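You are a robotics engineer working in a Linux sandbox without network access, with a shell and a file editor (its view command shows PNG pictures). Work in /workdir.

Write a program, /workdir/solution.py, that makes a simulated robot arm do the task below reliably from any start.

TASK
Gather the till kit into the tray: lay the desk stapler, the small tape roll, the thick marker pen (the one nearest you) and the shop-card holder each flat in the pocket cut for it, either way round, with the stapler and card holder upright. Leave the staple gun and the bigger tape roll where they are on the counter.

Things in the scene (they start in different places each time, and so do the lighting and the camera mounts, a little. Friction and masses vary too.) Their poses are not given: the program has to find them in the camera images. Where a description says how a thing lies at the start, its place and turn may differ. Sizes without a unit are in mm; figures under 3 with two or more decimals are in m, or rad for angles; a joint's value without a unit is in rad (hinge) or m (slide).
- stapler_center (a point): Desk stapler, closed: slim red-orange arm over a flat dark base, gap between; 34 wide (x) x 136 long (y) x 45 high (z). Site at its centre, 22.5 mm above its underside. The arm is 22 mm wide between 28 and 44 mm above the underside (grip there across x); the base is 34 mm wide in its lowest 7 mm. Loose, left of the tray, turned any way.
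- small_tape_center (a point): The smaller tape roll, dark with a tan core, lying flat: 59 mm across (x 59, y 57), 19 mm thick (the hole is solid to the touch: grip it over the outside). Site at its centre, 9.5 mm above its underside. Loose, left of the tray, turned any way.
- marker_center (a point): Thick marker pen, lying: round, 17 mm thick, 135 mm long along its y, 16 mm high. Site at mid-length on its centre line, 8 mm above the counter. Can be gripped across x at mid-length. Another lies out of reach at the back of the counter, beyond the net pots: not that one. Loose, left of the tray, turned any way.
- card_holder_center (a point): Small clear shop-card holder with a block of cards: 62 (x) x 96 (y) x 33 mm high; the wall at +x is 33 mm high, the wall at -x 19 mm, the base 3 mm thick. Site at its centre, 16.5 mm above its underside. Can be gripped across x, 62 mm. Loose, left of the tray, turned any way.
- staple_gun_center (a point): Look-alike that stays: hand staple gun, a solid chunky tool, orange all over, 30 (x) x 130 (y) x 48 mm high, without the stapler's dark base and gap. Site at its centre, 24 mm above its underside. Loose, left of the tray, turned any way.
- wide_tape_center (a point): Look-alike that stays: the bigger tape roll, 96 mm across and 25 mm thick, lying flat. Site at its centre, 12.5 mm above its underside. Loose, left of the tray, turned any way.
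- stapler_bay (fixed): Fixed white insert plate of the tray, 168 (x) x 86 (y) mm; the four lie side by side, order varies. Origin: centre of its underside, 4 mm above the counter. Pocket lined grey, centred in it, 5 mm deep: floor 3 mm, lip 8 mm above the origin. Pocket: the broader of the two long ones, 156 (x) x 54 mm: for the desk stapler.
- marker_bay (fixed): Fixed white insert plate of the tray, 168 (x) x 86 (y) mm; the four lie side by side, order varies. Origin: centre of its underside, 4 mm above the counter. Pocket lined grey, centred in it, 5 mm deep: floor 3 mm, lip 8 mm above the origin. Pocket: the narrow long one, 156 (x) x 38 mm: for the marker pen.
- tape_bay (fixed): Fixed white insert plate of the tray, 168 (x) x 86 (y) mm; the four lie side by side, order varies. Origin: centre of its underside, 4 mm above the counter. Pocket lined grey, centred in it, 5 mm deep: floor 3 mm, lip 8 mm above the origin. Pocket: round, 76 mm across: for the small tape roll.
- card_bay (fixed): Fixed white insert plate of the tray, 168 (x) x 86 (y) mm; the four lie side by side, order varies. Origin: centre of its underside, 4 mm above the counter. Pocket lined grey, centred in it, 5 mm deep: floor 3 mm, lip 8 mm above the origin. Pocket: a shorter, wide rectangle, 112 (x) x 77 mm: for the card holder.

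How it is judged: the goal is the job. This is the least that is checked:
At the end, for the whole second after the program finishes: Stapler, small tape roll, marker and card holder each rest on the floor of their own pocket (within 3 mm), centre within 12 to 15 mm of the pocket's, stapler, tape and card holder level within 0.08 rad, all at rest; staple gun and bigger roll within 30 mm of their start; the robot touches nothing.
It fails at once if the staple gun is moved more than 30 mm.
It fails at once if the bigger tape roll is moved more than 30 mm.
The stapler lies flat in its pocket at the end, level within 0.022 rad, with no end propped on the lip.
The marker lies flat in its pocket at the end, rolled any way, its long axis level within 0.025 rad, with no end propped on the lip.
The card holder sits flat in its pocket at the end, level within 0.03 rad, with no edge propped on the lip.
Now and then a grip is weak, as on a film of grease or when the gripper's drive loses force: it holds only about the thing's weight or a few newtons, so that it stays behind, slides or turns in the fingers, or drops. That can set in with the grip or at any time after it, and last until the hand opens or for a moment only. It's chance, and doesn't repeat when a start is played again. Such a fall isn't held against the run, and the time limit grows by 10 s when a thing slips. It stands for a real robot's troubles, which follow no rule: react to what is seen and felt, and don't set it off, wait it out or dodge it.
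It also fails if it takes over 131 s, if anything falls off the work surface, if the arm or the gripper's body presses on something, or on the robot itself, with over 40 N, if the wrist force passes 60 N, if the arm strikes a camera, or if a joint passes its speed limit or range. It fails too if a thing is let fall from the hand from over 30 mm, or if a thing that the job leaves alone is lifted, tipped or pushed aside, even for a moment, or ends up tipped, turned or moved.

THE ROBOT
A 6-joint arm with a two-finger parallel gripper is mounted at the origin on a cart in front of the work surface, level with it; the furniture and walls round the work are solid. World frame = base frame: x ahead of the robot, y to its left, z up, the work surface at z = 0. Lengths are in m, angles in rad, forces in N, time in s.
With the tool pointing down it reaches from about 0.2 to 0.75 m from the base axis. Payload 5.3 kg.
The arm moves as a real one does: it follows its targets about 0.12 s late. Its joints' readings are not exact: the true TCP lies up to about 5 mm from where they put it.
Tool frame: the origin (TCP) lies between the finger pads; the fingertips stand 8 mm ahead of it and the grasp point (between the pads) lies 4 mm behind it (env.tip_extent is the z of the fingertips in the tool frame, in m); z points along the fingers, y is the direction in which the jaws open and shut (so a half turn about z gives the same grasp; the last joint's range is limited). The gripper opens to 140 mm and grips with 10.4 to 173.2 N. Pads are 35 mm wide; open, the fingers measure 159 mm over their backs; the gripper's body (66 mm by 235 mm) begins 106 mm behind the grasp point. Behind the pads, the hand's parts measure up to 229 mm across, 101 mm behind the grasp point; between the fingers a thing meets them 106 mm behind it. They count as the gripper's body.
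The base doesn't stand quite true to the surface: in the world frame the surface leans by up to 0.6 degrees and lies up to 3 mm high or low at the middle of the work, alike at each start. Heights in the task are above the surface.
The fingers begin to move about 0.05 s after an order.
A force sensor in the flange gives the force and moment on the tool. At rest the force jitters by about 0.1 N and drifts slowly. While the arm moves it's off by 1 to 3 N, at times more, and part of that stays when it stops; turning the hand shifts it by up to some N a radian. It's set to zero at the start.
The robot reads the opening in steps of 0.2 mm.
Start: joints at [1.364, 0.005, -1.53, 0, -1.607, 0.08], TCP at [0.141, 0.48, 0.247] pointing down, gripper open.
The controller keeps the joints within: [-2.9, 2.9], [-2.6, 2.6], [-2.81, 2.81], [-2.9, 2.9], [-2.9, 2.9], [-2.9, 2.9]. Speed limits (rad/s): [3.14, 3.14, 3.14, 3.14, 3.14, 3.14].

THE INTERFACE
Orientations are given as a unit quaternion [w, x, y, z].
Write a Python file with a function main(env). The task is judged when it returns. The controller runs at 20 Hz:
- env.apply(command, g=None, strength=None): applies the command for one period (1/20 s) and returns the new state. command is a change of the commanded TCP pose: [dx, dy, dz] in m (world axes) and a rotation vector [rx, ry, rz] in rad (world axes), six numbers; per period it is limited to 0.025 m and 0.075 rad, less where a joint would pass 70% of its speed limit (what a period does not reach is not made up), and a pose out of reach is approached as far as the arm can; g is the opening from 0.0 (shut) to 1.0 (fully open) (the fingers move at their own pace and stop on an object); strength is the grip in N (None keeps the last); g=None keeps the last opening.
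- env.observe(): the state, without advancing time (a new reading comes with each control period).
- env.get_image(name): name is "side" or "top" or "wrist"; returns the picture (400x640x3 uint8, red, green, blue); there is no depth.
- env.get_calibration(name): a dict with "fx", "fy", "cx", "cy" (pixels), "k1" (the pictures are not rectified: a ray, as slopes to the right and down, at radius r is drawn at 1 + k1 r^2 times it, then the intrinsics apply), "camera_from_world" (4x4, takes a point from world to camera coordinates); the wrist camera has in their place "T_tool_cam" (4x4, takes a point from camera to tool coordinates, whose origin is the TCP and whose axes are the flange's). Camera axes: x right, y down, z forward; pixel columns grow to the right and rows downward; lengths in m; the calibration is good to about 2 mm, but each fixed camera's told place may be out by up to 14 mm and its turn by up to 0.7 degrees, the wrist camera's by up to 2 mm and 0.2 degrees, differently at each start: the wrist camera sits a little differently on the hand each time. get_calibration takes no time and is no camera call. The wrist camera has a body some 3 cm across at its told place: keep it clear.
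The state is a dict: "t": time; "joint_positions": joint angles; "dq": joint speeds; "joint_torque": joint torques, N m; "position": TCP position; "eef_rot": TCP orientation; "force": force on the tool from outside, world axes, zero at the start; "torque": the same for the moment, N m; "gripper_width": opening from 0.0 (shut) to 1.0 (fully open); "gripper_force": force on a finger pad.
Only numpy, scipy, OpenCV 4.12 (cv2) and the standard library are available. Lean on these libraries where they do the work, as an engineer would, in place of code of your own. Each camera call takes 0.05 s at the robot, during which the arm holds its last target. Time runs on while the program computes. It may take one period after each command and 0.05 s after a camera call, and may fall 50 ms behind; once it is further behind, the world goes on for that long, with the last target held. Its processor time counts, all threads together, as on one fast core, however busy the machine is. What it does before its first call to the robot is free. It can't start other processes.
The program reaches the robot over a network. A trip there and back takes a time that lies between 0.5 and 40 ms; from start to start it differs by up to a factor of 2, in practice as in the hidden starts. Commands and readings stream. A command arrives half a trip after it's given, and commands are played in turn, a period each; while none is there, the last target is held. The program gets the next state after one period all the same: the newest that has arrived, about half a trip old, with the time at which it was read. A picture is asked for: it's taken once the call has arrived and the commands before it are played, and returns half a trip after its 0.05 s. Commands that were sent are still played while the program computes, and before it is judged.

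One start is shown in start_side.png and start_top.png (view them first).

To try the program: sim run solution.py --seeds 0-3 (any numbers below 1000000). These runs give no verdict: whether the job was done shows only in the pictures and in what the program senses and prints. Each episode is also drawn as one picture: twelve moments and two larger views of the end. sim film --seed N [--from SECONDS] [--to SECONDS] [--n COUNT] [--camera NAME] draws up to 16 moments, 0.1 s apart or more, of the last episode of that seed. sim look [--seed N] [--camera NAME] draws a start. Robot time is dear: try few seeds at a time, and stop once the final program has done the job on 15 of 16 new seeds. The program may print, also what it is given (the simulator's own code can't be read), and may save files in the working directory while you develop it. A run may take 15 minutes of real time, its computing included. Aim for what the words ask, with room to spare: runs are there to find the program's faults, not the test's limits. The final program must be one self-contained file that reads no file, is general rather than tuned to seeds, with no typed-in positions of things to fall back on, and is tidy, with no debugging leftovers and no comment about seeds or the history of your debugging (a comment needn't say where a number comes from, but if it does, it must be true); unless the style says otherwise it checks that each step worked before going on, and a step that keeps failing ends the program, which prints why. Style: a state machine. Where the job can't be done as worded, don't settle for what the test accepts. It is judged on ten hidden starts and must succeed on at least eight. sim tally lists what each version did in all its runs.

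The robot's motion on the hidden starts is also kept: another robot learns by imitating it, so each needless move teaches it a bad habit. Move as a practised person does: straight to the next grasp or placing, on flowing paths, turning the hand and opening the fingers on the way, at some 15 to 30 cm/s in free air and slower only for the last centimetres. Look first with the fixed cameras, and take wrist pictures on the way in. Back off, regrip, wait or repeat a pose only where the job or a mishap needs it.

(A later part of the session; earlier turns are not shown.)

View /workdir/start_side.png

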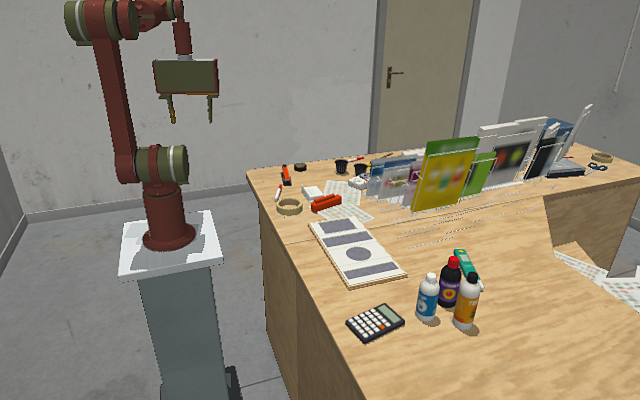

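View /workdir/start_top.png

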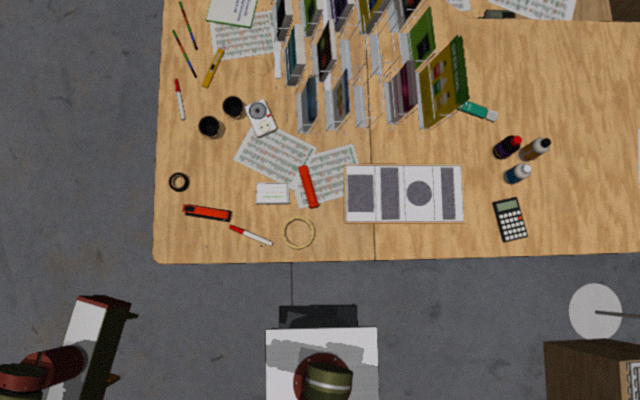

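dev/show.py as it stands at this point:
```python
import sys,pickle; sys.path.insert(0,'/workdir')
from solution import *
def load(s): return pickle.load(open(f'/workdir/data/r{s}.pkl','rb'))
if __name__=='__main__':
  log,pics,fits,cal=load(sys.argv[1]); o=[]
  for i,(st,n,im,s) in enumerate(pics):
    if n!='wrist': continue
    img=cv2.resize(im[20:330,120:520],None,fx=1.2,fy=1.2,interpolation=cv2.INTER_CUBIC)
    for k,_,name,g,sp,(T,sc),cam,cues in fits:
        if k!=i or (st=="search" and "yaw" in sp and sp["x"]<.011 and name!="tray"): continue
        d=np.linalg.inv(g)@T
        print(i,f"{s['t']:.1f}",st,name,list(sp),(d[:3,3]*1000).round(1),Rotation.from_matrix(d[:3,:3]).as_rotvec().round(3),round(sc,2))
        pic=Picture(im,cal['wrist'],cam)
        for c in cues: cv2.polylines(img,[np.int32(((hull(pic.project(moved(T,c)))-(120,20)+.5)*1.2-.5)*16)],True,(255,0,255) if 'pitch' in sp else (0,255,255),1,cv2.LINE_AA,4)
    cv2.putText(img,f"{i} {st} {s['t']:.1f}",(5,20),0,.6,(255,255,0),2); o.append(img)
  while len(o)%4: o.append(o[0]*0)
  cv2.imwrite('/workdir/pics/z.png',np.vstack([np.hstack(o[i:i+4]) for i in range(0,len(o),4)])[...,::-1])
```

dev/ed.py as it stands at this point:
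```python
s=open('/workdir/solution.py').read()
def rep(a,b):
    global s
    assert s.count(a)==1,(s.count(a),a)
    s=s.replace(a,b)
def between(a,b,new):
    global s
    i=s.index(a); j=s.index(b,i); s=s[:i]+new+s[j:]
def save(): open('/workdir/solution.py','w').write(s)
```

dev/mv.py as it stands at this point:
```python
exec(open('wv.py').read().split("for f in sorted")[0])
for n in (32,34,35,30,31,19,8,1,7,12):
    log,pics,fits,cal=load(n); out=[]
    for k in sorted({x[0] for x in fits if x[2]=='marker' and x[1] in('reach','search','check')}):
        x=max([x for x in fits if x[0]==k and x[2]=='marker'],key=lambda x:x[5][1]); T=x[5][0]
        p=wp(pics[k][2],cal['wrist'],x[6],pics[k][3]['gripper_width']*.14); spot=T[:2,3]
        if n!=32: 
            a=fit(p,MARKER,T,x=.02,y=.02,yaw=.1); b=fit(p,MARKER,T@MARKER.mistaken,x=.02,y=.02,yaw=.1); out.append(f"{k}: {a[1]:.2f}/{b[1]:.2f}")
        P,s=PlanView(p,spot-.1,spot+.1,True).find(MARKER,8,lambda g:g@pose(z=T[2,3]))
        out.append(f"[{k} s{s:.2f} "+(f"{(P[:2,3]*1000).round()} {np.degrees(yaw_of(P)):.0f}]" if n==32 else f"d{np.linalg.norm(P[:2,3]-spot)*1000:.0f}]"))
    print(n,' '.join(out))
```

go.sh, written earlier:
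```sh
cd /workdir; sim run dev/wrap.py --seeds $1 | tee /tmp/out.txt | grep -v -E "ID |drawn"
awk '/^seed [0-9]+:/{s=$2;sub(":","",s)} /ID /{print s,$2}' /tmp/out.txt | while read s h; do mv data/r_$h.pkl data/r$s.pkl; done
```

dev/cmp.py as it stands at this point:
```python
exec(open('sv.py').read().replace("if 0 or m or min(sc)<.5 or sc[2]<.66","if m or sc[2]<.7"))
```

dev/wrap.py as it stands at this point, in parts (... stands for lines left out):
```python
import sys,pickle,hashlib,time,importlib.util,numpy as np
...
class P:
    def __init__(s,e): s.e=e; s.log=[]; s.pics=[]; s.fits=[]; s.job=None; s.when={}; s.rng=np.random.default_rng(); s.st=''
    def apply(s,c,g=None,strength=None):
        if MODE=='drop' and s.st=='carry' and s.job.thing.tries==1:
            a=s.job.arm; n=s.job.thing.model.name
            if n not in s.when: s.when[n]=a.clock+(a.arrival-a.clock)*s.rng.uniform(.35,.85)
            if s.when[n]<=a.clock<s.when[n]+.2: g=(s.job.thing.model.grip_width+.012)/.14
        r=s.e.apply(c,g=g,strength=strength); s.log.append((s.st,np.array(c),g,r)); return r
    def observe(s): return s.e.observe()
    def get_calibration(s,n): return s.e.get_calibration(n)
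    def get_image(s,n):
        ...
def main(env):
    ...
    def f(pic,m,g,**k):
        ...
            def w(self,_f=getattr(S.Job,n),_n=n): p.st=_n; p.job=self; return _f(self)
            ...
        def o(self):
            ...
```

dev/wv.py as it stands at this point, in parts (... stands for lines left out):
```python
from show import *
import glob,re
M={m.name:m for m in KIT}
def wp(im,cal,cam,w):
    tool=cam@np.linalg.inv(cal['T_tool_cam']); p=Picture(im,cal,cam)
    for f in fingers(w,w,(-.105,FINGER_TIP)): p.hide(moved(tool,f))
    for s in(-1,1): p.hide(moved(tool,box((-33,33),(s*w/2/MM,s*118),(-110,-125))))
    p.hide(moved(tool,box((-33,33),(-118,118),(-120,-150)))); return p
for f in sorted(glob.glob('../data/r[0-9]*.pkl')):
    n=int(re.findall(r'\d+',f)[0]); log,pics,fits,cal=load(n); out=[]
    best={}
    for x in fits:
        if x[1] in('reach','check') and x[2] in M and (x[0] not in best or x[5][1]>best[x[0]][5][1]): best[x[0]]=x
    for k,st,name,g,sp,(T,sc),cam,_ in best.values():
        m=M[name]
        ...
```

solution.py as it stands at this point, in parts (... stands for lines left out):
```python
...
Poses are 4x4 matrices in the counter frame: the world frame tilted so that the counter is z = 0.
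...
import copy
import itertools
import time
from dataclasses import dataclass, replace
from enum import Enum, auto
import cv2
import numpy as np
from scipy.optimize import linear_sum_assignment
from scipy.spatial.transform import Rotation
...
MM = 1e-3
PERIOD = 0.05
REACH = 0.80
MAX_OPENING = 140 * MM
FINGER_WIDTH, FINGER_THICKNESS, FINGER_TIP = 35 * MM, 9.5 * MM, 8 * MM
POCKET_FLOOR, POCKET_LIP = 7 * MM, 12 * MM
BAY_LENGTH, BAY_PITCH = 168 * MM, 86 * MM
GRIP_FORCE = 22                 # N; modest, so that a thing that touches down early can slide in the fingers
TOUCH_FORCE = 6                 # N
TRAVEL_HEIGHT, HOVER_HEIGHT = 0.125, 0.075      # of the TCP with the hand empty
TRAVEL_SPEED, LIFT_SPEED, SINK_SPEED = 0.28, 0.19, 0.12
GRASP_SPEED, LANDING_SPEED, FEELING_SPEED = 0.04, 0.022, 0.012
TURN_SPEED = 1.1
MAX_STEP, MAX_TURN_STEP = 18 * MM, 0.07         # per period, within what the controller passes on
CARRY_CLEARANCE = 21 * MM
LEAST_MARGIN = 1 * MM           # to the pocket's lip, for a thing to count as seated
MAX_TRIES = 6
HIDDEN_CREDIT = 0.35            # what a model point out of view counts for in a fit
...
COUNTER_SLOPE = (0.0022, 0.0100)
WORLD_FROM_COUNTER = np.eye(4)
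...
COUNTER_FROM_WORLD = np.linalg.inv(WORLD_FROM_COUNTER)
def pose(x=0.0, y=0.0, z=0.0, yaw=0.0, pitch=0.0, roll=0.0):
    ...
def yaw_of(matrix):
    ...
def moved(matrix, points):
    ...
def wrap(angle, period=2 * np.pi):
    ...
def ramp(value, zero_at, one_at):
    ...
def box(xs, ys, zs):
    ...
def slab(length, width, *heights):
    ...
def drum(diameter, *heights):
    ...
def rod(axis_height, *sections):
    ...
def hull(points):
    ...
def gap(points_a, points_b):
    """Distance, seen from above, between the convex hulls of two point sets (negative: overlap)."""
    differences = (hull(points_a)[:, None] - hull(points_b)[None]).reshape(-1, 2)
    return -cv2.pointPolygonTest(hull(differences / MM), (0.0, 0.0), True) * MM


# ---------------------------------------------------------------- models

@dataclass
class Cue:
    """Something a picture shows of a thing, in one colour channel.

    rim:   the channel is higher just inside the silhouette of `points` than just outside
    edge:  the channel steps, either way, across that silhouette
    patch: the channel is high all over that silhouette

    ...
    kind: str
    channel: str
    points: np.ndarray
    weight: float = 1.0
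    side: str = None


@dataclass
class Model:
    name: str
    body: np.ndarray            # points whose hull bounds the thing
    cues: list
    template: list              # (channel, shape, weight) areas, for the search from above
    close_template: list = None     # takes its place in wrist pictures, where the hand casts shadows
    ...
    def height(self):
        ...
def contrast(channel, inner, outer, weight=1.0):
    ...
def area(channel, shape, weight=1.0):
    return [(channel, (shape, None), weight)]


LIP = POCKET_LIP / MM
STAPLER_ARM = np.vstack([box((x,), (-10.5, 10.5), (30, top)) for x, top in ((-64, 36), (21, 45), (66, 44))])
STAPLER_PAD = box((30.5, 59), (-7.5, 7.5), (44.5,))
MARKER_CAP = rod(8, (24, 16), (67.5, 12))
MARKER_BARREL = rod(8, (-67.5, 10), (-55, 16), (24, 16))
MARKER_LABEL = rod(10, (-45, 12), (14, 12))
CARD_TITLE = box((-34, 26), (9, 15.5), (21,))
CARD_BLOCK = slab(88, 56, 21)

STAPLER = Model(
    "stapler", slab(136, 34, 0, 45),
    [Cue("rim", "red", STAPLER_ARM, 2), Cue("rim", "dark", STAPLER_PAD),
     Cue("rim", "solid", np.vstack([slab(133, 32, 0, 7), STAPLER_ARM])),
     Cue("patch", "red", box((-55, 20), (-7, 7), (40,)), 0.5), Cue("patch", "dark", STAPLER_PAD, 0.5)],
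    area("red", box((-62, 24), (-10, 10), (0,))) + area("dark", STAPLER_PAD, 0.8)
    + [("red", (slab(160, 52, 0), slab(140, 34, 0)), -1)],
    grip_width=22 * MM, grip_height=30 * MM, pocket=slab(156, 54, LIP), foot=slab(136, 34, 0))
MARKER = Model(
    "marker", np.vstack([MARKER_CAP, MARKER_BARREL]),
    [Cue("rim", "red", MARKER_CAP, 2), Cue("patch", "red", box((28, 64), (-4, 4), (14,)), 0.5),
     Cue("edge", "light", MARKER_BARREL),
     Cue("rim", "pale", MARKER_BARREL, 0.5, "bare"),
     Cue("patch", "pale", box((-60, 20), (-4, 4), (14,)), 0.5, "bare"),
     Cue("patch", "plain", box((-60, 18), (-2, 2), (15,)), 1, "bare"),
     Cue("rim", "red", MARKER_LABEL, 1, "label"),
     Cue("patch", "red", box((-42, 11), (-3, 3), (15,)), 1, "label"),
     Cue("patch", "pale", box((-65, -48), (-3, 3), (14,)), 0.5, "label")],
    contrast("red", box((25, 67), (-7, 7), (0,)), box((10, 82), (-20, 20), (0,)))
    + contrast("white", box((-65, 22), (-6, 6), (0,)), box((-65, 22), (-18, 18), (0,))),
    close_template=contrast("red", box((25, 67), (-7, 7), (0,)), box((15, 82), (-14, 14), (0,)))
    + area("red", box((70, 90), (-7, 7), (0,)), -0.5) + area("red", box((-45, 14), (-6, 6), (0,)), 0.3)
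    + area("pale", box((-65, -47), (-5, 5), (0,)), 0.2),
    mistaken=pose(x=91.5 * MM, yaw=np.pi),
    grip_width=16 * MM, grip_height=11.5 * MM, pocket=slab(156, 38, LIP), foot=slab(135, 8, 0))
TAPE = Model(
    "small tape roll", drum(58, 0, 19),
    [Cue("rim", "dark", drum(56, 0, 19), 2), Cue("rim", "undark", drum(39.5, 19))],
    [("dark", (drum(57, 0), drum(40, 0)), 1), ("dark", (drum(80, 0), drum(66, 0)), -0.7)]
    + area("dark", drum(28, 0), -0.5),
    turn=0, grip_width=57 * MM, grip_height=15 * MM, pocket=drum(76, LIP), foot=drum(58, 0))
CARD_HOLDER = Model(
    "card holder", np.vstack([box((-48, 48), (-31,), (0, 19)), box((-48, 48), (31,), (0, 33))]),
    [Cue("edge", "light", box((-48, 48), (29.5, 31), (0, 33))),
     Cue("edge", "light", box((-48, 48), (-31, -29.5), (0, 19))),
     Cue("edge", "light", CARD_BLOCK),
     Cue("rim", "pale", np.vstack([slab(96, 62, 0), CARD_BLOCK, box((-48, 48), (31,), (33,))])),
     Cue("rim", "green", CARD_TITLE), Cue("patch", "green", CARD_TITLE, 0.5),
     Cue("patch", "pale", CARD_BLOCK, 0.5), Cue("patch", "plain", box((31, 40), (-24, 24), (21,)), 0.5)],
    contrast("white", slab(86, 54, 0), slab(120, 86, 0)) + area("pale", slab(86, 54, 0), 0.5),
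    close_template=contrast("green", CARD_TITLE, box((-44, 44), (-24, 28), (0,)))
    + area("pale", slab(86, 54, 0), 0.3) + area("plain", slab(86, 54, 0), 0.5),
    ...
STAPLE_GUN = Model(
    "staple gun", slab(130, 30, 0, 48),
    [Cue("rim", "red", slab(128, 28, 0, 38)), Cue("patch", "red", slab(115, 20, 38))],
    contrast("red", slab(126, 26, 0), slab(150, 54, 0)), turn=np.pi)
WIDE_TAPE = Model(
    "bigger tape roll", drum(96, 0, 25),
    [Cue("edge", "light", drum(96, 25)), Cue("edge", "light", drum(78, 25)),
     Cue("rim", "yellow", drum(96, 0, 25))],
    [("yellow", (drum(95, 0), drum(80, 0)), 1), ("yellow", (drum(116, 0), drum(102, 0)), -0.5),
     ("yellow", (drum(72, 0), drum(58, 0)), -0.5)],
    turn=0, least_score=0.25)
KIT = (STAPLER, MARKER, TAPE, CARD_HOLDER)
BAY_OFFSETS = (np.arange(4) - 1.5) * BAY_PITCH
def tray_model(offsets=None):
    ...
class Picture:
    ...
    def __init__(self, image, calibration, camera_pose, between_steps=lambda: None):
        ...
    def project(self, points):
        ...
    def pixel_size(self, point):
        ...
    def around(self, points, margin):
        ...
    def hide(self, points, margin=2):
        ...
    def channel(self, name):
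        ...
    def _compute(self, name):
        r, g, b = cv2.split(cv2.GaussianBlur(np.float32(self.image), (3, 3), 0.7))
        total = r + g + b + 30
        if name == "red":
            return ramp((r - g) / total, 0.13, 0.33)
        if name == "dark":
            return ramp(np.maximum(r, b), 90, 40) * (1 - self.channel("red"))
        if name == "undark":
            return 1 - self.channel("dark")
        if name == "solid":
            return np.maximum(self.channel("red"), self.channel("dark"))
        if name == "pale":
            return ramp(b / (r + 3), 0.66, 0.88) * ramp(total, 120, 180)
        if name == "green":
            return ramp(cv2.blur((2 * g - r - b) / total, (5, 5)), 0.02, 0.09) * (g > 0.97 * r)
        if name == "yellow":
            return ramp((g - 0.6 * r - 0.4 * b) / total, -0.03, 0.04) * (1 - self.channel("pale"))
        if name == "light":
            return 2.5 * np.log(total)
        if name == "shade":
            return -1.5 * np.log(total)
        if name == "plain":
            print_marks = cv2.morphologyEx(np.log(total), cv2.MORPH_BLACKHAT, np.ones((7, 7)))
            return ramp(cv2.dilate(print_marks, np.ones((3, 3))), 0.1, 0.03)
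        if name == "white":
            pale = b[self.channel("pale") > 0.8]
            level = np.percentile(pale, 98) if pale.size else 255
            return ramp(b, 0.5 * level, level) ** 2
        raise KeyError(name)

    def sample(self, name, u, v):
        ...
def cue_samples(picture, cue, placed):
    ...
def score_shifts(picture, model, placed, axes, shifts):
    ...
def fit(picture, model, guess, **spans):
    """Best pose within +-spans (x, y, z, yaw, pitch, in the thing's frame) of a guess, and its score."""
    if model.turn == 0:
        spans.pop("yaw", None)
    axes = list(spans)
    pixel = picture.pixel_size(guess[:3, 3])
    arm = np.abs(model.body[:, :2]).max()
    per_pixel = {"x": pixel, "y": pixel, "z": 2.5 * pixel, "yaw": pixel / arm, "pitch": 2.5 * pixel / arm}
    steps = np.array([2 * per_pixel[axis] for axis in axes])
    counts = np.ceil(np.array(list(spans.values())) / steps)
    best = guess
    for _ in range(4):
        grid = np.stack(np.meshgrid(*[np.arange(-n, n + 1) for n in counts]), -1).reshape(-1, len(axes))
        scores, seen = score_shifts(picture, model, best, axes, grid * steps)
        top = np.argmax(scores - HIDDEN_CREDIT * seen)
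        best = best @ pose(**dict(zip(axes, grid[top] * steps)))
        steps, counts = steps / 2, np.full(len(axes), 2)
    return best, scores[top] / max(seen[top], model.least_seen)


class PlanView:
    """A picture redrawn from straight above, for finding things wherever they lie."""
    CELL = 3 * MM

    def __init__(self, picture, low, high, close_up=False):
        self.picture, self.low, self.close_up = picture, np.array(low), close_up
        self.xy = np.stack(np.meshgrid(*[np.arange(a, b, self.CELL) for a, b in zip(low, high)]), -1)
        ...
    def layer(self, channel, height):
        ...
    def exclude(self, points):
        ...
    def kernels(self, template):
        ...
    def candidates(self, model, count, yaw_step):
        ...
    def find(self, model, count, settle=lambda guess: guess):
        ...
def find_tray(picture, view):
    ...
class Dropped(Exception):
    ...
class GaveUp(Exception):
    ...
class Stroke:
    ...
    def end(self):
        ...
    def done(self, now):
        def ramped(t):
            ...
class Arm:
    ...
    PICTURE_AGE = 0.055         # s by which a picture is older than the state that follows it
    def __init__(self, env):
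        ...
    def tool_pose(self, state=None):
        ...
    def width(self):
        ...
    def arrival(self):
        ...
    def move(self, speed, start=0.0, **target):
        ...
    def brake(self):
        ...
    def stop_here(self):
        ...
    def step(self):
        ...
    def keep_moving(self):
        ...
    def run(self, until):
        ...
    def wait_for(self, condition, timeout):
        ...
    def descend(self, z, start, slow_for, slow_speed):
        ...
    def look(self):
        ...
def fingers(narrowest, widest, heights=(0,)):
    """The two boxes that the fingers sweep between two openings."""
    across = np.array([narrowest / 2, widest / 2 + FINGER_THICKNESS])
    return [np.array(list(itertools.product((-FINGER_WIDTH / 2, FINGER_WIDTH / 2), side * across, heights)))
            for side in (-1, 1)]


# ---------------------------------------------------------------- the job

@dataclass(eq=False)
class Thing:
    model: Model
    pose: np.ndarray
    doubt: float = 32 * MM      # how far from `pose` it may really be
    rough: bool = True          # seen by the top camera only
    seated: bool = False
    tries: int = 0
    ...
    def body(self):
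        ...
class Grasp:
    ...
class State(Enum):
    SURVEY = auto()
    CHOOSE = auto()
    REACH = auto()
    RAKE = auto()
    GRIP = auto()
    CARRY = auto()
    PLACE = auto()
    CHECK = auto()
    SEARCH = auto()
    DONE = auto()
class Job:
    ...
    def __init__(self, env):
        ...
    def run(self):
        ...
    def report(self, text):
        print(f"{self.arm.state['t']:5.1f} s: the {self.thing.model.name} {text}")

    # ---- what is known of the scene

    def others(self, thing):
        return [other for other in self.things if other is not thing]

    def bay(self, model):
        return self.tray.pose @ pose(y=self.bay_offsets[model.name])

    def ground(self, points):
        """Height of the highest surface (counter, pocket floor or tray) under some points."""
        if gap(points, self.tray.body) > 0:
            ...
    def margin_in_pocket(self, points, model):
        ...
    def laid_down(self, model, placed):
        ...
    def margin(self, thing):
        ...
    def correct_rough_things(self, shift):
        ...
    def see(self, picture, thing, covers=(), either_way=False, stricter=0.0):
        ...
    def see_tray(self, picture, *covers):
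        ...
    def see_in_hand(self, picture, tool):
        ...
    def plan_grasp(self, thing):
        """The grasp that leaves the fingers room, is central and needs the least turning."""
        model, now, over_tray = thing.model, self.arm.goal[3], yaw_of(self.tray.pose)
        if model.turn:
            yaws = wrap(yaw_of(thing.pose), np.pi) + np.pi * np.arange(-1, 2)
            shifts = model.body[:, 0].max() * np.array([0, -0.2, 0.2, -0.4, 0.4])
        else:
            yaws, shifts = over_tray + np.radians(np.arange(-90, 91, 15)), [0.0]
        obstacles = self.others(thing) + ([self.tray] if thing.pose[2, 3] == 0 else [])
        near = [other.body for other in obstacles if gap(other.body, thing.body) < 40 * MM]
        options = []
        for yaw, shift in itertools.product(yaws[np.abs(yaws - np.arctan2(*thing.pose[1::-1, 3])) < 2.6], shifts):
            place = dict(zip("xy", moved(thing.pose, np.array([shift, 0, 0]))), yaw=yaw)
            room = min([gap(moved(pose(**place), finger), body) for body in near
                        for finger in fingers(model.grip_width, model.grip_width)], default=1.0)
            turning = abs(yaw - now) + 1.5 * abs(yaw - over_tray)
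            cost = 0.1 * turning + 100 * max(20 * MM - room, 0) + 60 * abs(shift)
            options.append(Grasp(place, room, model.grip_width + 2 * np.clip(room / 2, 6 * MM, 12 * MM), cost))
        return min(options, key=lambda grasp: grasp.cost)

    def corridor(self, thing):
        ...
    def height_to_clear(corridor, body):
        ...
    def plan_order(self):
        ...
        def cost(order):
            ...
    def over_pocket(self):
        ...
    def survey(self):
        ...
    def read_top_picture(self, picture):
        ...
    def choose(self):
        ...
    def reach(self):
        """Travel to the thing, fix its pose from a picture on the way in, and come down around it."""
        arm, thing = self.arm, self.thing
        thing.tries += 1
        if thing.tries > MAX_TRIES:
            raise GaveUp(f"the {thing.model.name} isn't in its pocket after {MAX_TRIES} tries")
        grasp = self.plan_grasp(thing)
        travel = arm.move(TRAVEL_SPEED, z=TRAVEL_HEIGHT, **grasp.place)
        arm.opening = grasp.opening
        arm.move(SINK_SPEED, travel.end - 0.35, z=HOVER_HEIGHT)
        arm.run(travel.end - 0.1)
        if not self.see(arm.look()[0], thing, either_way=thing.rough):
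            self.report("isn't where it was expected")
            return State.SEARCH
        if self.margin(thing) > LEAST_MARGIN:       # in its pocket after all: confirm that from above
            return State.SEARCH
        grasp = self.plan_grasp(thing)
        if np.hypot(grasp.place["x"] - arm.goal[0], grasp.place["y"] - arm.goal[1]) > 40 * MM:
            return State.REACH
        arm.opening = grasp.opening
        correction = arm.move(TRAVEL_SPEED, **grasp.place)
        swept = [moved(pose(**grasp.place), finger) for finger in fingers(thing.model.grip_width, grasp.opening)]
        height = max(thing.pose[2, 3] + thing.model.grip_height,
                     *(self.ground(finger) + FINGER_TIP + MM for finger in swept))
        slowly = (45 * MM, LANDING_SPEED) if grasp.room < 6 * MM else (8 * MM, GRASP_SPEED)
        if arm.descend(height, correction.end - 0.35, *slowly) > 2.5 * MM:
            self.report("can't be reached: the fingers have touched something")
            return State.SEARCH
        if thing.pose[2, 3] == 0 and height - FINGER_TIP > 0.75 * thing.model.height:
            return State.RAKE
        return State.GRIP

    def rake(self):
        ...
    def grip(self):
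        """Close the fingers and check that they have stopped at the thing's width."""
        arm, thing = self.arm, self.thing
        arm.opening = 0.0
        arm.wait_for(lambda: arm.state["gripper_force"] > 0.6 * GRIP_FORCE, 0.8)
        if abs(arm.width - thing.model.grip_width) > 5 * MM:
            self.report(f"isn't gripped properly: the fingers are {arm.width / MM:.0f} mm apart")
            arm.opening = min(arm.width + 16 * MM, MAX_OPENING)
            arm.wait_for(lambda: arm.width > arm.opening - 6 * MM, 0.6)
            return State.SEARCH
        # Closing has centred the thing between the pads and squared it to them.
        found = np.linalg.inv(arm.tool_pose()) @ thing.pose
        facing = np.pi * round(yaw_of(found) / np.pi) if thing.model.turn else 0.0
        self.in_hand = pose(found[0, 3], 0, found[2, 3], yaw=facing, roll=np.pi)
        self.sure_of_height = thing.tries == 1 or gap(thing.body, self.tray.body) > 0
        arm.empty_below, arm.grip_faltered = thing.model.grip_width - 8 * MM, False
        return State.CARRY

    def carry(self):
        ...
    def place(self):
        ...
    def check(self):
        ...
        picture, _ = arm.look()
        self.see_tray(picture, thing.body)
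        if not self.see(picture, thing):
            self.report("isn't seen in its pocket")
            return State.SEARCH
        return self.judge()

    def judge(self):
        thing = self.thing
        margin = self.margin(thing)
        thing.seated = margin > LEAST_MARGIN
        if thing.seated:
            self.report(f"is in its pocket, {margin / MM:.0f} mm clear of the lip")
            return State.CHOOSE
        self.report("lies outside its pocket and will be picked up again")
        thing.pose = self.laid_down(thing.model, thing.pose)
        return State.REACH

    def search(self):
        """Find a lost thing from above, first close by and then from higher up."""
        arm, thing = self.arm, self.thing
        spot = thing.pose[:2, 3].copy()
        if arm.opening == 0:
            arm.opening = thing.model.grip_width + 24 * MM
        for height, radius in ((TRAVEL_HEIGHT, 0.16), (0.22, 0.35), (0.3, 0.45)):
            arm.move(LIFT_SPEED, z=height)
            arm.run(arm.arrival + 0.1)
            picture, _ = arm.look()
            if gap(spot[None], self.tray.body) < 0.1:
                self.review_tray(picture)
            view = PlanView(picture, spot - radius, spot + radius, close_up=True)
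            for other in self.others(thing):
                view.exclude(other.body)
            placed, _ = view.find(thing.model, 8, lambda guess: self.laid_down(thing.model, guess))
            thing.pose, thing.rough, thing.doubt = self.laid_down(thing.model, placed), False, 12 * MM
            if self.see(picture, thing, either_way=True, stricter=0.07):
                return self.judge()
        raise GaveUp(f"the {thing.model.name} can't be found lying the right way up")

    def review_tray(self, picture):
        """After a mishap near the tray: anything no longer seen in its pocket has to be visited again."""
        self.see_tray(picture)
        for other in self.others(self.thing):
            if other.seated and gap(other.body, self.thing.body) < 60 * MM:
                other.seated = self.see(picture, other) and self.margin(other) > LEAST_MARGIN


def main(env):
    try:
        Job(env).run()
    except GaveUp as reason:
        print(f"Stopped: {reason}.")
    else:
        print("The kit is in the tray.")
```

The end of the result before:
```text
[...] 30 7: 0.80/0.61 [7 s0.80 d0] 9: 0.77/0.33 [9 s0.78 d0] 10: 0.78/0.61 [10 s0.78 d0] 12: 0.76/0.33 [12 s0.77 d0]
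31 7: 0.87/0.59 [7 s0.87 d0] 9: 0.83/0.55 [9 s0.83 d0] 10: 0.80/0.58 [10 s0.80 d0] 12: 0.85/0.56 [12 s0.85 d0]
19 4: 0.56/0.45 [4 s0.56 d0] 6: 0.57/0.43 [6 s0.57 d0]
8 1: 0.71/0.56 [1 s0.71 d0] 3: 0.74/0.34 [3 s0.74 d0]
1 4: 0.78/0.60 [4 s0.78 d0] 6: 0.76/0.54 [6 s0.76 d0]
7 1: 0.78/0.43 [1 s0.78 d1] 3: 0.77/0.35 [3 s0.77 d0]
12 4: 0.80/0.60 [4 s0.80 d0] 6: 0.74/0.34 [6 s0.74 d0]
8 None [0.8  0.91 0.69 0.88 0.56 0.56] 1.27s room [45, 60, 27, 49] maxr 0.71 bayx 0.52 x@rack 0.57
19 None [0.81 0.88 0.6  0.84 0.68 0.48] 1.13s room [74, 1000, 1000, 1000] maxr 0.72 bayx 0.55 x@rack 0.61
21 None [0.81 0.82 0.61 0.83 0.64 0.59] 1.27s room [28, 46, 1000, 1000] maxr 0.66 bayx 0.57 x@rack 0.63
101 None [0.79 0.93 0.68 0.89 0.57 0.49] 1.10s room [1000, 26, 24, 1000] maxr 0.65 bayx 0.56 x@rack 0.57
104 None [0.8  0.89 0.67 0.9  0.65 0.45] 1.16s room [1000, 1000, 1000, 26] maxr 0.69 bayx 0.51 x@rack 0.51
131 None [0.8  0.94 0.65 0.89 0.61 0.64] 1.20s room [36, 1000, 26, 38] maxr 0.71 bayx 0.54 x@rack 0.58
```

```bash
cd /workdir/dev; python3 show.py 33 | grep "search stapler"; python3 show.py 34 | grep "search stapler"; python3 - <<'E'
from ed import *
rep("0.13, 0.33)","0.125, 0.29)")
rep("for height, radius in ((TRAVEL_HEIGHT, 0.16), (0.22, 0.35), (0.3, 0.45)):","for height, radius, stricter in ((TRAVEL_HEIGHT, 0.2, 0.12), (0.22, 0.35, 0.08), (0.3, 0.45, 0.05)):")
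rep("stricter=0.07)","stricter=stricter)")
rep("    mistaken=pose(x=91.5 * MM, yaw=np.pi),","    least_score=0.47, mistaken=pose(x=91.5 * MM, yaw=np.pi),")
save()
E
python3 mv.py | sed -n '1p;6p'; sed -i "s/if m or sc\[2\]<.7/if m or sc[2]<.7 or sc[0]<.72/" cmp.py; python3 cmp.py
sed -i "s/s.job.thing.tries==1:/s.job.thing.tries==1 and s.job.thing.model.name!='stapler':/; s/uniform(.35,.85)/uniform(.3,.7)/" wrap.py; echo drop > mode; bash go.sh 32; bash go.sh 36-38; echo none > mode
```

```text
2 7.7 search stapler ['x', 'y', 'yaw'] [0. 0. 0.] [ 0.  0. -0.] 0.3
3 8.9 search stapler ['x', 'y', 'yaw'] [-0.  0.  0.] [0. 0. 0.] 0.32
4 10.2 search stapler ['x', 'y', 'yaw'] [ 0.9 -0.4  0. ] [ 0.  0. -0.] 0.32
13 30.4 search stapler ['x', 'y', 'yaw'] [  0.6 -12.9   0. ] [0.    0.    0.026] 0.29
14 31.7 search stapler ['x', 'y', 'yaw'] [6.5 3.4 0. ] [ 0.     0.    -0.095] 0.33
15 32.9 search stapler ['x', 'y', 'yaw'] [ 0.4 -0.   0. ] [0. 0. 0.] 0.33
32 [7 s0.71 [571.  27.] 146] [8 s0.79 [531. -78.] 175] [9 s0.79 [531. -77.] 174] [10 s0.88 [531. -77.] 175] [11 s0.80 [535. -77.] 175] [12 s0.57 [481. -89.] 12] [13 s0.86 [529. -76.] 175] [14 s0.83 [531. -77.] 175] [15 s0.83 [530. -71.] 179] [16 s0.65 [506. -71.] 1] [18 s0.67 [ 471. -222.] 171] [20 s0.78 [ 402. -212.] 176] [24 s0.68 [ 384. -211.] -4] [25 s0.79 [ 404. -214.] 176]
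19 4: 0.60/0.48 [4 s0.60 d0] 6: 0.60/0.46 [6 s0.60 d0]
8 None [0.79 0.93 0.7  0.88 0.56 0.56] 1.23s room [46, 60, 27, 50] maxr 0.71 bayx 0.52 x@rack 0.57
19 None [0.81 0.9  0.61 0.84 0.68 0.48] 1.08s room [74, 1000, 1000, 1000] maxr 0.72 bayx 0.55 x@rack 0.61
21 None [0.81 0.85 0.62 0.83 0.64 0.59] 1.15s room [28, 46, 1000, 1000] maxr 0.66 bayx 0.57 x@rack 0.63
101 None [0.78 0.94 0.69 0.89 0.57 0.49] 1.18s room [1000, 26, 24, 1000] maxr 0.65 bayx 0.56 x@rack 0.57
104 None [0.8  0.9  0.67 0.9  0.65 0.45] 1.15s room [1000, 1000, 1000, 26] maxr 0.69 bayx 0.51 x@rack 0.51
131 None [0.79 0.94 0.66 0.89 0.61 0.64] 1.19s room [36, 1000, 26, 38] maxr 0.71 bayx 0.54 x@rack 0.58
seed 32: ran (42.73 s, 1.21 s of it while the program computed)
  peaks (forces smoothed over 0.04 s; joint_speed as a share of its limit): {'wrist_N': 6.71, 'joint_speed': 0.35}
  printed:
      9.2 s: the stapler is in its pocket, 8 mm clear of the lip
     13.6 s: the marker has shifted in the fingers
     13.8 s: the marker has slipped out of the fingers
     15.1 s: the marker lies outside its pocket and will be picked up again
     20.0 s: the marker is in its pocket, 8 mm clear of the lip
     25.8 s: the card holder has slipped out of the fingers
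     26.9 s: the card holder lies outside its pocket and will be picked up again
     33.5 s: the card holder is in its pocket, 5 mm clear of the lip
     38.4 s: the small tape roll has slipped out of the fingers
    Stopped: the small tape roll can't be found lying the right way up.
1 run
seed 36: ran (11.99 s, 2.23 s of it while the program computed)
  peaks (forces smoothed over 0.04 s; joint_speed as a share of its limit): {'wrist_N': 4.56, 'joint_speed': 0.24}
  printed:
      6.2 s: the card holder has slipped out of the fingers
    Stopped: the card holder can't be found lying the right way up.
seed 37: ran (11.28 s, 2.19 s of it while the program computed)
  peaks (forces smoothed over 0.04 s; joint_speed as a share of its limit): {'wrist_N': 4.42, 'joint_speed': 0.4}
  printed:
      5.4 s: the card holder has slipped out of the fingers
    Stopped: the card holder can't be found lying the right way up.
seed 38: ran (47.52 s, 2.16 s of it while the program computed)
  peaks (forces smoothed over 0.04 s; joint_speed as a share of its limit): {'wrist_N': 5.7, 'joint_speed': 0.5}
  printed:
      5.3 s: the small tape roll has slipped out of the fingers
      5.9 s: the small tape roll lies outside its pocket and will be picked up again
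     13.7 s: the small tape roll is in its pocket, 6 mm clear of the lip
     20.2 s: the stapler is in its pocket, 9 mm clear of the lip
     26.3 s: the marker has slipped out of the fingers
     27.3 s: the marker lies outside its pocket and will be picked up again
     32.4 s: the marker is in its pocket, 9 mm clear of the lip
     36.1 s: the card holder has slipped out of the fingers
     40.8 s: the card holder lies outside its pocket and will be picked up again
     45.9 s: the card holder is in its pocket, 6 mm clear of the lip
    The kit is in the tray.
3 run
```

```bash
cd /workdir/dev; for s in 32 36 37 38; do python3 show.py $s | grep search | grep -v tray | tail -6; cp ../pics/z.png ../pics/q$s.png; done; python3 -c "
import cv2,numpy as np
q={n:cv2.imread(f'../pics/q{n}.png') for n in (32,36,37,38)}; cv2.imwrite('../pics/a.png',np.vstack([q[32][-744:],q[36],q[37],q[38][-744:-372]]))"
```

View /workdir/pics/a.png

```text
6 14.7 search marker ['x', 'y', 'yaw'] [ 1.3 -6.1  0. ] [0.    0.    0.129] 0.59
11 26.6 search card holder ['x', 'y', 'yaw'] [ 0. -0.  0.] [ 0.  0. -0.] 0.62
11 26.6 search card holder ['x', 'y', 'yaw'] [ 0.  -0.3  0. ] [0.    0.    0.006] 0.48
16 39.3 search small tape roll ['x', 'y', 'yaw'] [0. 0. 0.] [0. 0. 0.] 0.21
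17 40.3 search small tape roll ['x', 'y', 'yaw'] [0. 0. 0.] [0. 0. 0.] 0.17
18 41.3 search small tape roll ['x', 'y', 'yaw'] [ 10. -11.   0.] [0. 0. 0.] 0.18
2 6.8 search card holder ['x', 'y', 'yaw'] [0. 0. 0.] [ 0.  0. -0.] 0.37
2 6.8 search card holder ['x', 'y', 'yaw'] [-1.   6.7  0. ] [0.    0.    0.066] 0.31
3 8.2 search card holder ['x', 'y', 'yaw'] [-1.6  0.2  0. ] [ 0.     0.    -0.147] 0.36
3 8.2 search card holder ['x', 'y', 'yaw'] [-7.6  8.1  0. ] [ 0.     0.    -0.069] 0.32
4 9.8 search card holder ['x', 'y', 'yaw'] [ 0. -0.  0.] [0. 0. 0.] 0.45
4 9.8 search card holder ['x', 'y', 'yaw'] [17.8 14.5  0. ] [0.    0.    0.031] 0.37
2 6.2 search card holder ['x', 'y', 'yaw'] [ 0.  -0.6  0. ] [0.    0.    0.013] 0.29
2 6.2 search card holder ['x', 'y', 'yaw'] [-16.3 -17.5   0. ] [0.    0.    0.196] 0.13
3 7.5 search card holder ['x', 'y', 'yaw'] [0.8 0.  0. ] [0.    0.    0.009] 0.43
3 7.5 search card holder ['x', 'y', 'yaw'] [-10.9   7.4   0. ] [0.    0.    0.233] 0.32
4 9.2 search card holder ['x', 'y', 'yaw'] [-0.  0.  0.] [0. 0. 0.] 0.38
4 9.2 search card holder ['x', 'y', 'yaw'] [-1.1 17.4  0. ] [0.    0.    0.102] 0.35
16 37.0 search card holder ['x', 'y', 'yaw'] [0. 0. 0.] [0. 0. 0.] 0.41
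16 37.0 search card holder ['x', 'y', 'yaw'] [-11.   10.4   0. ] [0.    0.    0.051] 0.34
17 38.5 search card holder ['x', 'y', 'yaw'] [ 4.9 13.1  0. ] [ 0.  0. -0.] 0.41
17 38.5 search card holder ['x', 'y', 'yaw'] [ -4.9 -13.1   0. ] [ 0.  0. -0.] 0.43
18 40.1 search card holder ['x', 'y', 'yaw'] [0. 0. 0.] [0. 0. 0.] 0.63
18 40.1 search card holder ['x', 'y', 'yaw'] [ 0.  -0.4  0. ] [0. 0. 0.] 0.52
```

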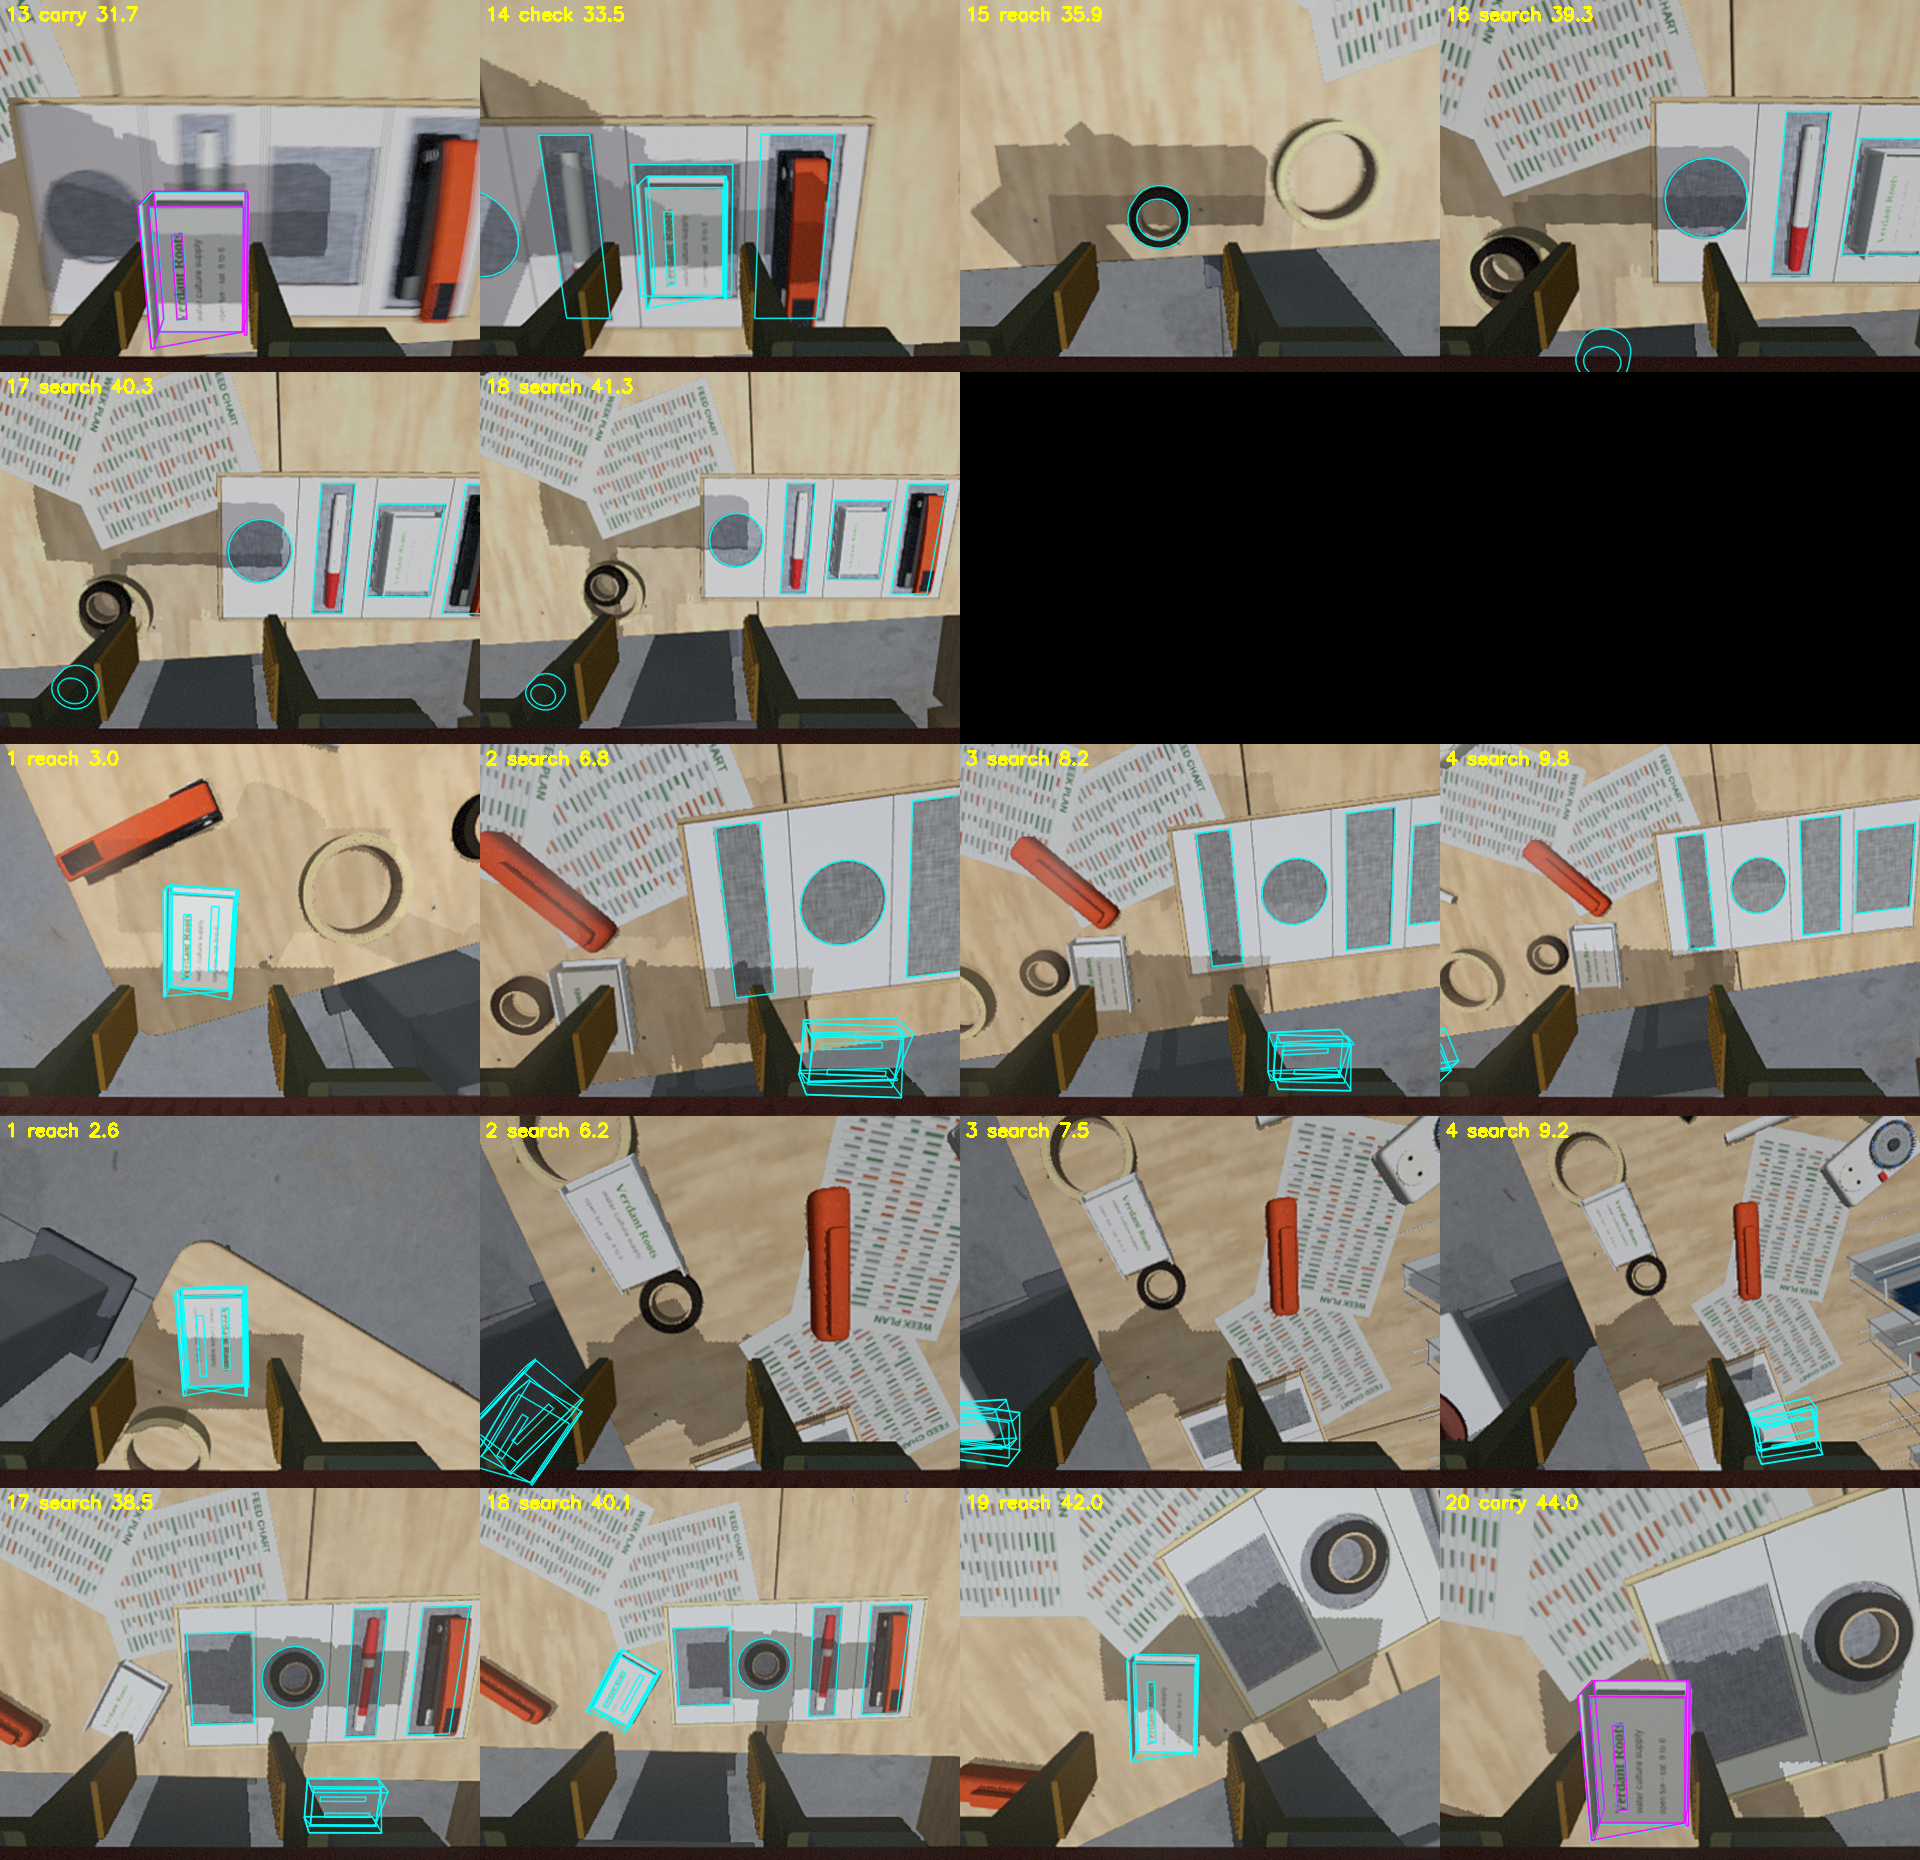

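```bash
cd /workdir/dev; python3 - <<'E'
from ed import *
rep('area("pale", slab(86, 54, 0), 0.3) + area("plain", slab(86, 54, 0), 0.5)','area("pale", slab(86, 54, 0), 0.15) + area("plain", slab(86, 54, 0), 0.15)')
rep("(x, y, z, yaw, pitch, in the thing's frame)","(shifts and turns in the thing's frame)")
rep('''    per_pixel = {"x": pixel, "y": pixel, "z": 2.5 * pixel, "yaw": pixel / arm, "pitch": 2.5 * pixel / arm}
''','''    per_pixel = dict(x=pixel, y=pixel, z=2.5 * pixel, yaw=pixel / arm, pitch=2.5 * pixel / arm, roll=4 * pixel / arm)
''')
rep("class PlanView:",'''def fit_perched(picture, model, guess):
    """Fit a thing that may lie on, or lean against, another one."""
    placed = guess
    for spans in 2 * (dict(x=12 * MM, y=12 * MM, z=28 * MM), dict(x=6 * MM, z=12 * MM, pitch=0.3),
                      dict(y=6 * MM, z=12 * MM, roll=0.3), dict(x=3 * MM, y=3 * MM, yaw=0.1)):
        placed, score = fit(picture, model, placed, **spans)
    return placed, score


class PlanView:''')
rep("""        obstacles = self.others(thing) + ([self.tray] if thing.pose[2, 3] == 0 else [])
        near = [other.body for other in obstacles if gap(other.body, thing.body) < 40 * MM]
""","""        near = [other.body for other in self.neighbours(thing, 40 * MM) + [self.tray]
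                if other.body[:, 2].max() > thing.pose[2, 3] + 8 * MM]
""")
rep("    def bay(self","""    def neighbours(self, thing, within):
        return [other for other in self.others(thing) if gap(other.body, thing.body) < within]

    def bay(self""")
rep("if grasp.room < 6 * MM else","if grasp.room < 6 * MM or thing.perched else")
rep("    seated: bool = False\n","    perched: bool = False       # on or against another thing, after a fall\n    seated: bool = False\n")
rep("height = max(thing.pose[2, 3] + thing.model.grip_height,","height = max(thing.pose[2, 3] + thing.model.grip_height + thing.perched * 2 * MM,")
rep("self.sure_of_height = thing.tries == 1 or gap(thing.body, self.tray.body) > 0","self.sure_of_height = not thing.perched and gap(thing.body, self.tray.body) > 0\n        thing.perched = False")
rep("""            return State.SEARCH
        return self.judge()
""","""            return State.SEARCH
        thing.pose = self.laid_down(thing.model, thing.pose)
        return self.judge()
""")
rep("""again")
        thing.pose = self.laid_down(thing.model, thing.pose)
""","""again")
""")
rep("""    def judge(self):
""","""    def judge(self):
        \"\"\"The state that follows from where the thing has just been seen.\"\"\"
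""")
between("    def search(self)","def main(env)",'''    def search(self):
        """Find a lost thing from above, first close by and then from higher up."""
        arm, thing = self.arm, self.thing
        lost_at = thing.pose
        if arm.opening == 0:
            arm.opening = thing.model.grip_width + 24 * MM
        rise = arm.move(LIFT_SPEED, z=TRAVEL_HEIGHT)
        # Stand a little back, so that the spot is in view ahead of the fingers.
        x, y, _ = moved(pose(*lost_at[:2, 3], yaw=arm.goal[3]), np.array([-25 * MM, 0, 0]))
        arm.move(TRAVEL_SPEED, rise.end - 0.3, x=x, y=y)
        for height, radius, stricter in ((TRAVEL_HEIGHT, 0.15, 0.12), (0.22, 0.25, 0.08), (0.3, 0.45, 0.05)):
            arm.move(LIFT_SPEED, z=height)
            arm.run(arm.arrival + 0.1)
            picture, _ = arm.look()
            thing.pose = lost_at
            self.review_surroundings(picture)
            if self.find_again(picture, radius, stricter):
                return self.judge()
        raise GaveUp(f"the {thing.model.name} can't be found lying the right way up")

    def review_surroundings(self, picture):
        """A fall may have knocked other things; one no longer seen in its pocket has to be visited again."""
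        if gap(self.thing.body, self.tray.body) < 60 * MM:
            self.see_tray(picture)
        for other in self.neighbours(self.thing, 40 * MM):
            if other in self.kit:
                other.doubt = 30 * MM
                seen = self.see(picture, other, either_way=other.rough, stricter=0.05)
                other.seated = other.seated and seen and self.margin(other) > LEAST_MARGIN

    def find_again(self, picture, radius, stricter):
        """Look for the thing anywhere within `radius` of where it was lost."""
        thing, model = self.thing, self.thing.model
        view = PlanView(picture, thing.pose[:2, 3] - radius, thing.pose[:2, 3] + radius, close_up=True)
        if model is MARKER:     # any red corner would pass for its cap
            for other in self.others(thing):
                if other.model in (STAPLER, STAPLE_GUN):
                    view.exclude(other.body)
        placed, score = view.find(model, 8, lambda guess: self.laid_down(model, guess))
        thing.pose, thing.rough, thing.doubt, thing.perched = self.laid_down(model, placed), False, 12 * MM, False
        if self.neighbours(thing, 5 * MM):
            placed, perched_score = fit_perched(picture.around(thing.body, 40 * MM), model, thing.pose)
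            if perched_score > score + 0.08 and placed[2, 3] > thing.pose[2, 3] + 4 * MM:
                thing.pose, thing.perched = placed, True
        return self.see(picture, thing, either_way=not thing.perched, stricter=stricter)


''')
rep("@dataclass\nclass Model:","@dataclass(eq=False)\nclass Model:")
save()
E
cat > pv.py <<'E'
exec(open('wv.py').read().split("for f in sorted")[0])
for n,m,ks in ((32,TAPE,(16,17,18)),(36,CARD_HOLDER,(2,3,4)),(37,CARD_HOLDER,(2,3,4)),(38,CARD_HOLDER,(16,17,18))):
    log,pics,fits,cal=load(n)
    for k in ks:
        x=[x for x in fits if x[0]==k][0]; p=wp(pics[k][2],cal['wrist'],x[6],pics[k][3]['gripper_width']*.14); spot=pics[k][3]['position'][:2]+(0,.08)
        P,s=PlanView(p,spot-.15,spot+.15,True).find(m,8); t=time.process_time(); Q,q=fit_perched(p.around(moved(P,m.body),.04),m,P)
        print(n,k,(P[:3,3]*1000).round(),round(s,2),'|',(Q[:3,3]*1000).round(),Rotation.from_matrix(Q[:3,:3]).as_euler('ZYX').round(2),round(q,2),round(time.process_time()-t,2))
E
python3 pv.py; python3 wv.py | grep -oE "card/(re|ch) [0-9. ]+ d[0-9]+ s[0-9]{2,}"; echo drop > mode; bash go.sh 36-37;bash go.sh 40-41; echo none > mode
```

```text
32 16 [426.  70.   0.] 0.54 | [436.  55.  22.] [0. 0. 0.] 0.86 0.03
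32 17 [429.  64.   0.] 0.75 | [436.  55.  20.] [0.   0.   0.05] 0.88 0.03
32 18 [431.  61.   0.] 0.83 | [435.  57.  17.] [0.   0.   0.12] 0.9 0.03
36 2 [588. -48.   0.] 0.34 | [587. -49.   8.] [ 2.88 -0.01  0.02] 0.35 0.1
36 3 [437.  43.   0.] 0.71 | [438.  43.   2.] [-0.15 -0.03  0.16] 0.71 0.08
36 4 [437.  42.   0.] 0.6 | [440.  43.   3.] [-0.14 -0.12  0.19] 0.67 0.08
37 2 [440. 189.   0.] 0.53 | [442. 191.  21.] [-1.52  0.3  -0.07] 0.61 0.09
37 3 [441. 190.   0.] 0.56 | [444. 191.  27.] [-1.51  0.26 -0.03] 0.64 0.08
37 4 [440. 191.   0.] 0.56 | [444. 193.  29.] [-1.51  0.25 -0.  ] 0.62 0.08
38 16 [443.  49.   0.] 0.61 | [444.  50.  -2.] [-0.55 -0.05  0.12] 0.65 0.1
38 17 [443.  48.   0.] 0.64 | [445.  46.   6.] [-0.53 -0.04  0.06] 0.67 0.07
38 18 [443.  48.   0.] 0.62 | [444.  47.   1.] [-0.53 -0.05  0.  ] 0.63 0.08
card/re 0.42 0.44 d0 s132
card/re 0.64 0.60 d0 s171
card/ch 0.60 0.44 d0 s157
seed 36: ran (12.22 s, 1.75 s of it while the program computed)
  peaks (forces smoothed over 0.04 s; joint_speed as a share of its limit): {'wrist_N': 4.55, 'joint_speed': 0.24}
  printed:
      6.7 s: the card holder has slipped out of the fingers
    Stopped: the card holder can't be found lying the right way up.
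seed 37: ran (51.83 s, 1.42 s of it while the program computed)
  peaks (forces smoothed over 0.04 s; joint_speed as a share of its limit): {'wrist_N': 6.09, 'joint_speed': 0.44}
  printed:
      6.0 s: the card holder has slipped out of the fingers
      8.7 s: the card holder lies outside its pocket and will be picked up again
     14.3 s: the card holder is in its pocket, 5 mm clear of the lip
     20.3 s: the marker has slipped out of the fingers
     21.5 s: the marker lies outside its pocket and will be picked up again
     26.8 s: the marker is in its pocket, 9 mm clear of the lip
     31.2 s: the small tape roll has slipped out of the fingers
     32.5 s: the small tape roll lies outside its pocket and will be picked up again
     37.0 s: the small tape roll has shifted in the fingers
     39.8 s: the small tape roll is in its pocket, 7 mm clear of the lip
     43.9 s: the stapler has slipped out of the fingers
     44.9 s: the stapler lies outside its pocket and will be picked up again
     50.2 s: the stapler is in its pocket, 9 mm clear of the lip
    The kit is in the tray.
2 run
seed 40: stopped at 5.92 s: the force at the wrist passed 60 N (5.92 s, 1.05 s of it while the program computed)
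  peaks (forces smoothed over 0.04 s; joint_speed as a share of its limit): {'wrist_N': 61.06, 'joint_speed': 0.34}
  printed:
      5.9 s: the card holder has slipped out of the fingers
seed 41: ran (52.63 s, 1.26 s of it while the program computed)
  peaks (forces smoothed over 0.04 s; joint_speed as a share of its limit): {'wrist_N': 30.26, 'joint_speed': 0.37}
  printed:
      5.5 s: the small tape roll has slipped out of the fingers
      6.6 s: the small tape roll lies outside its pocket and will be picked up again
     12.8 s: the small tape roll is in its pocket, 8 mm clear of the lip
     18.3 s: the card holder has slipped out of the fingers
     19.7 s: the card holder lies outside its pocket and will be picked up again
     26.6 s: the card holder is in its pocket, 5 mm clear of the lip
     32.4 s: the marker has slipped out of the fingers
     33.6 s: the marker lies outside its pocket and will be picked up again
     40.0 s: the marker lies outside its pocket and will be picked up again
     44.7 s: the marker is in its pocket, 9 mm clear of the lip
     51.0 s: the stapler is in its pocket, 7 mm clear of the lip
    The kit is in the tray.
2 run
```

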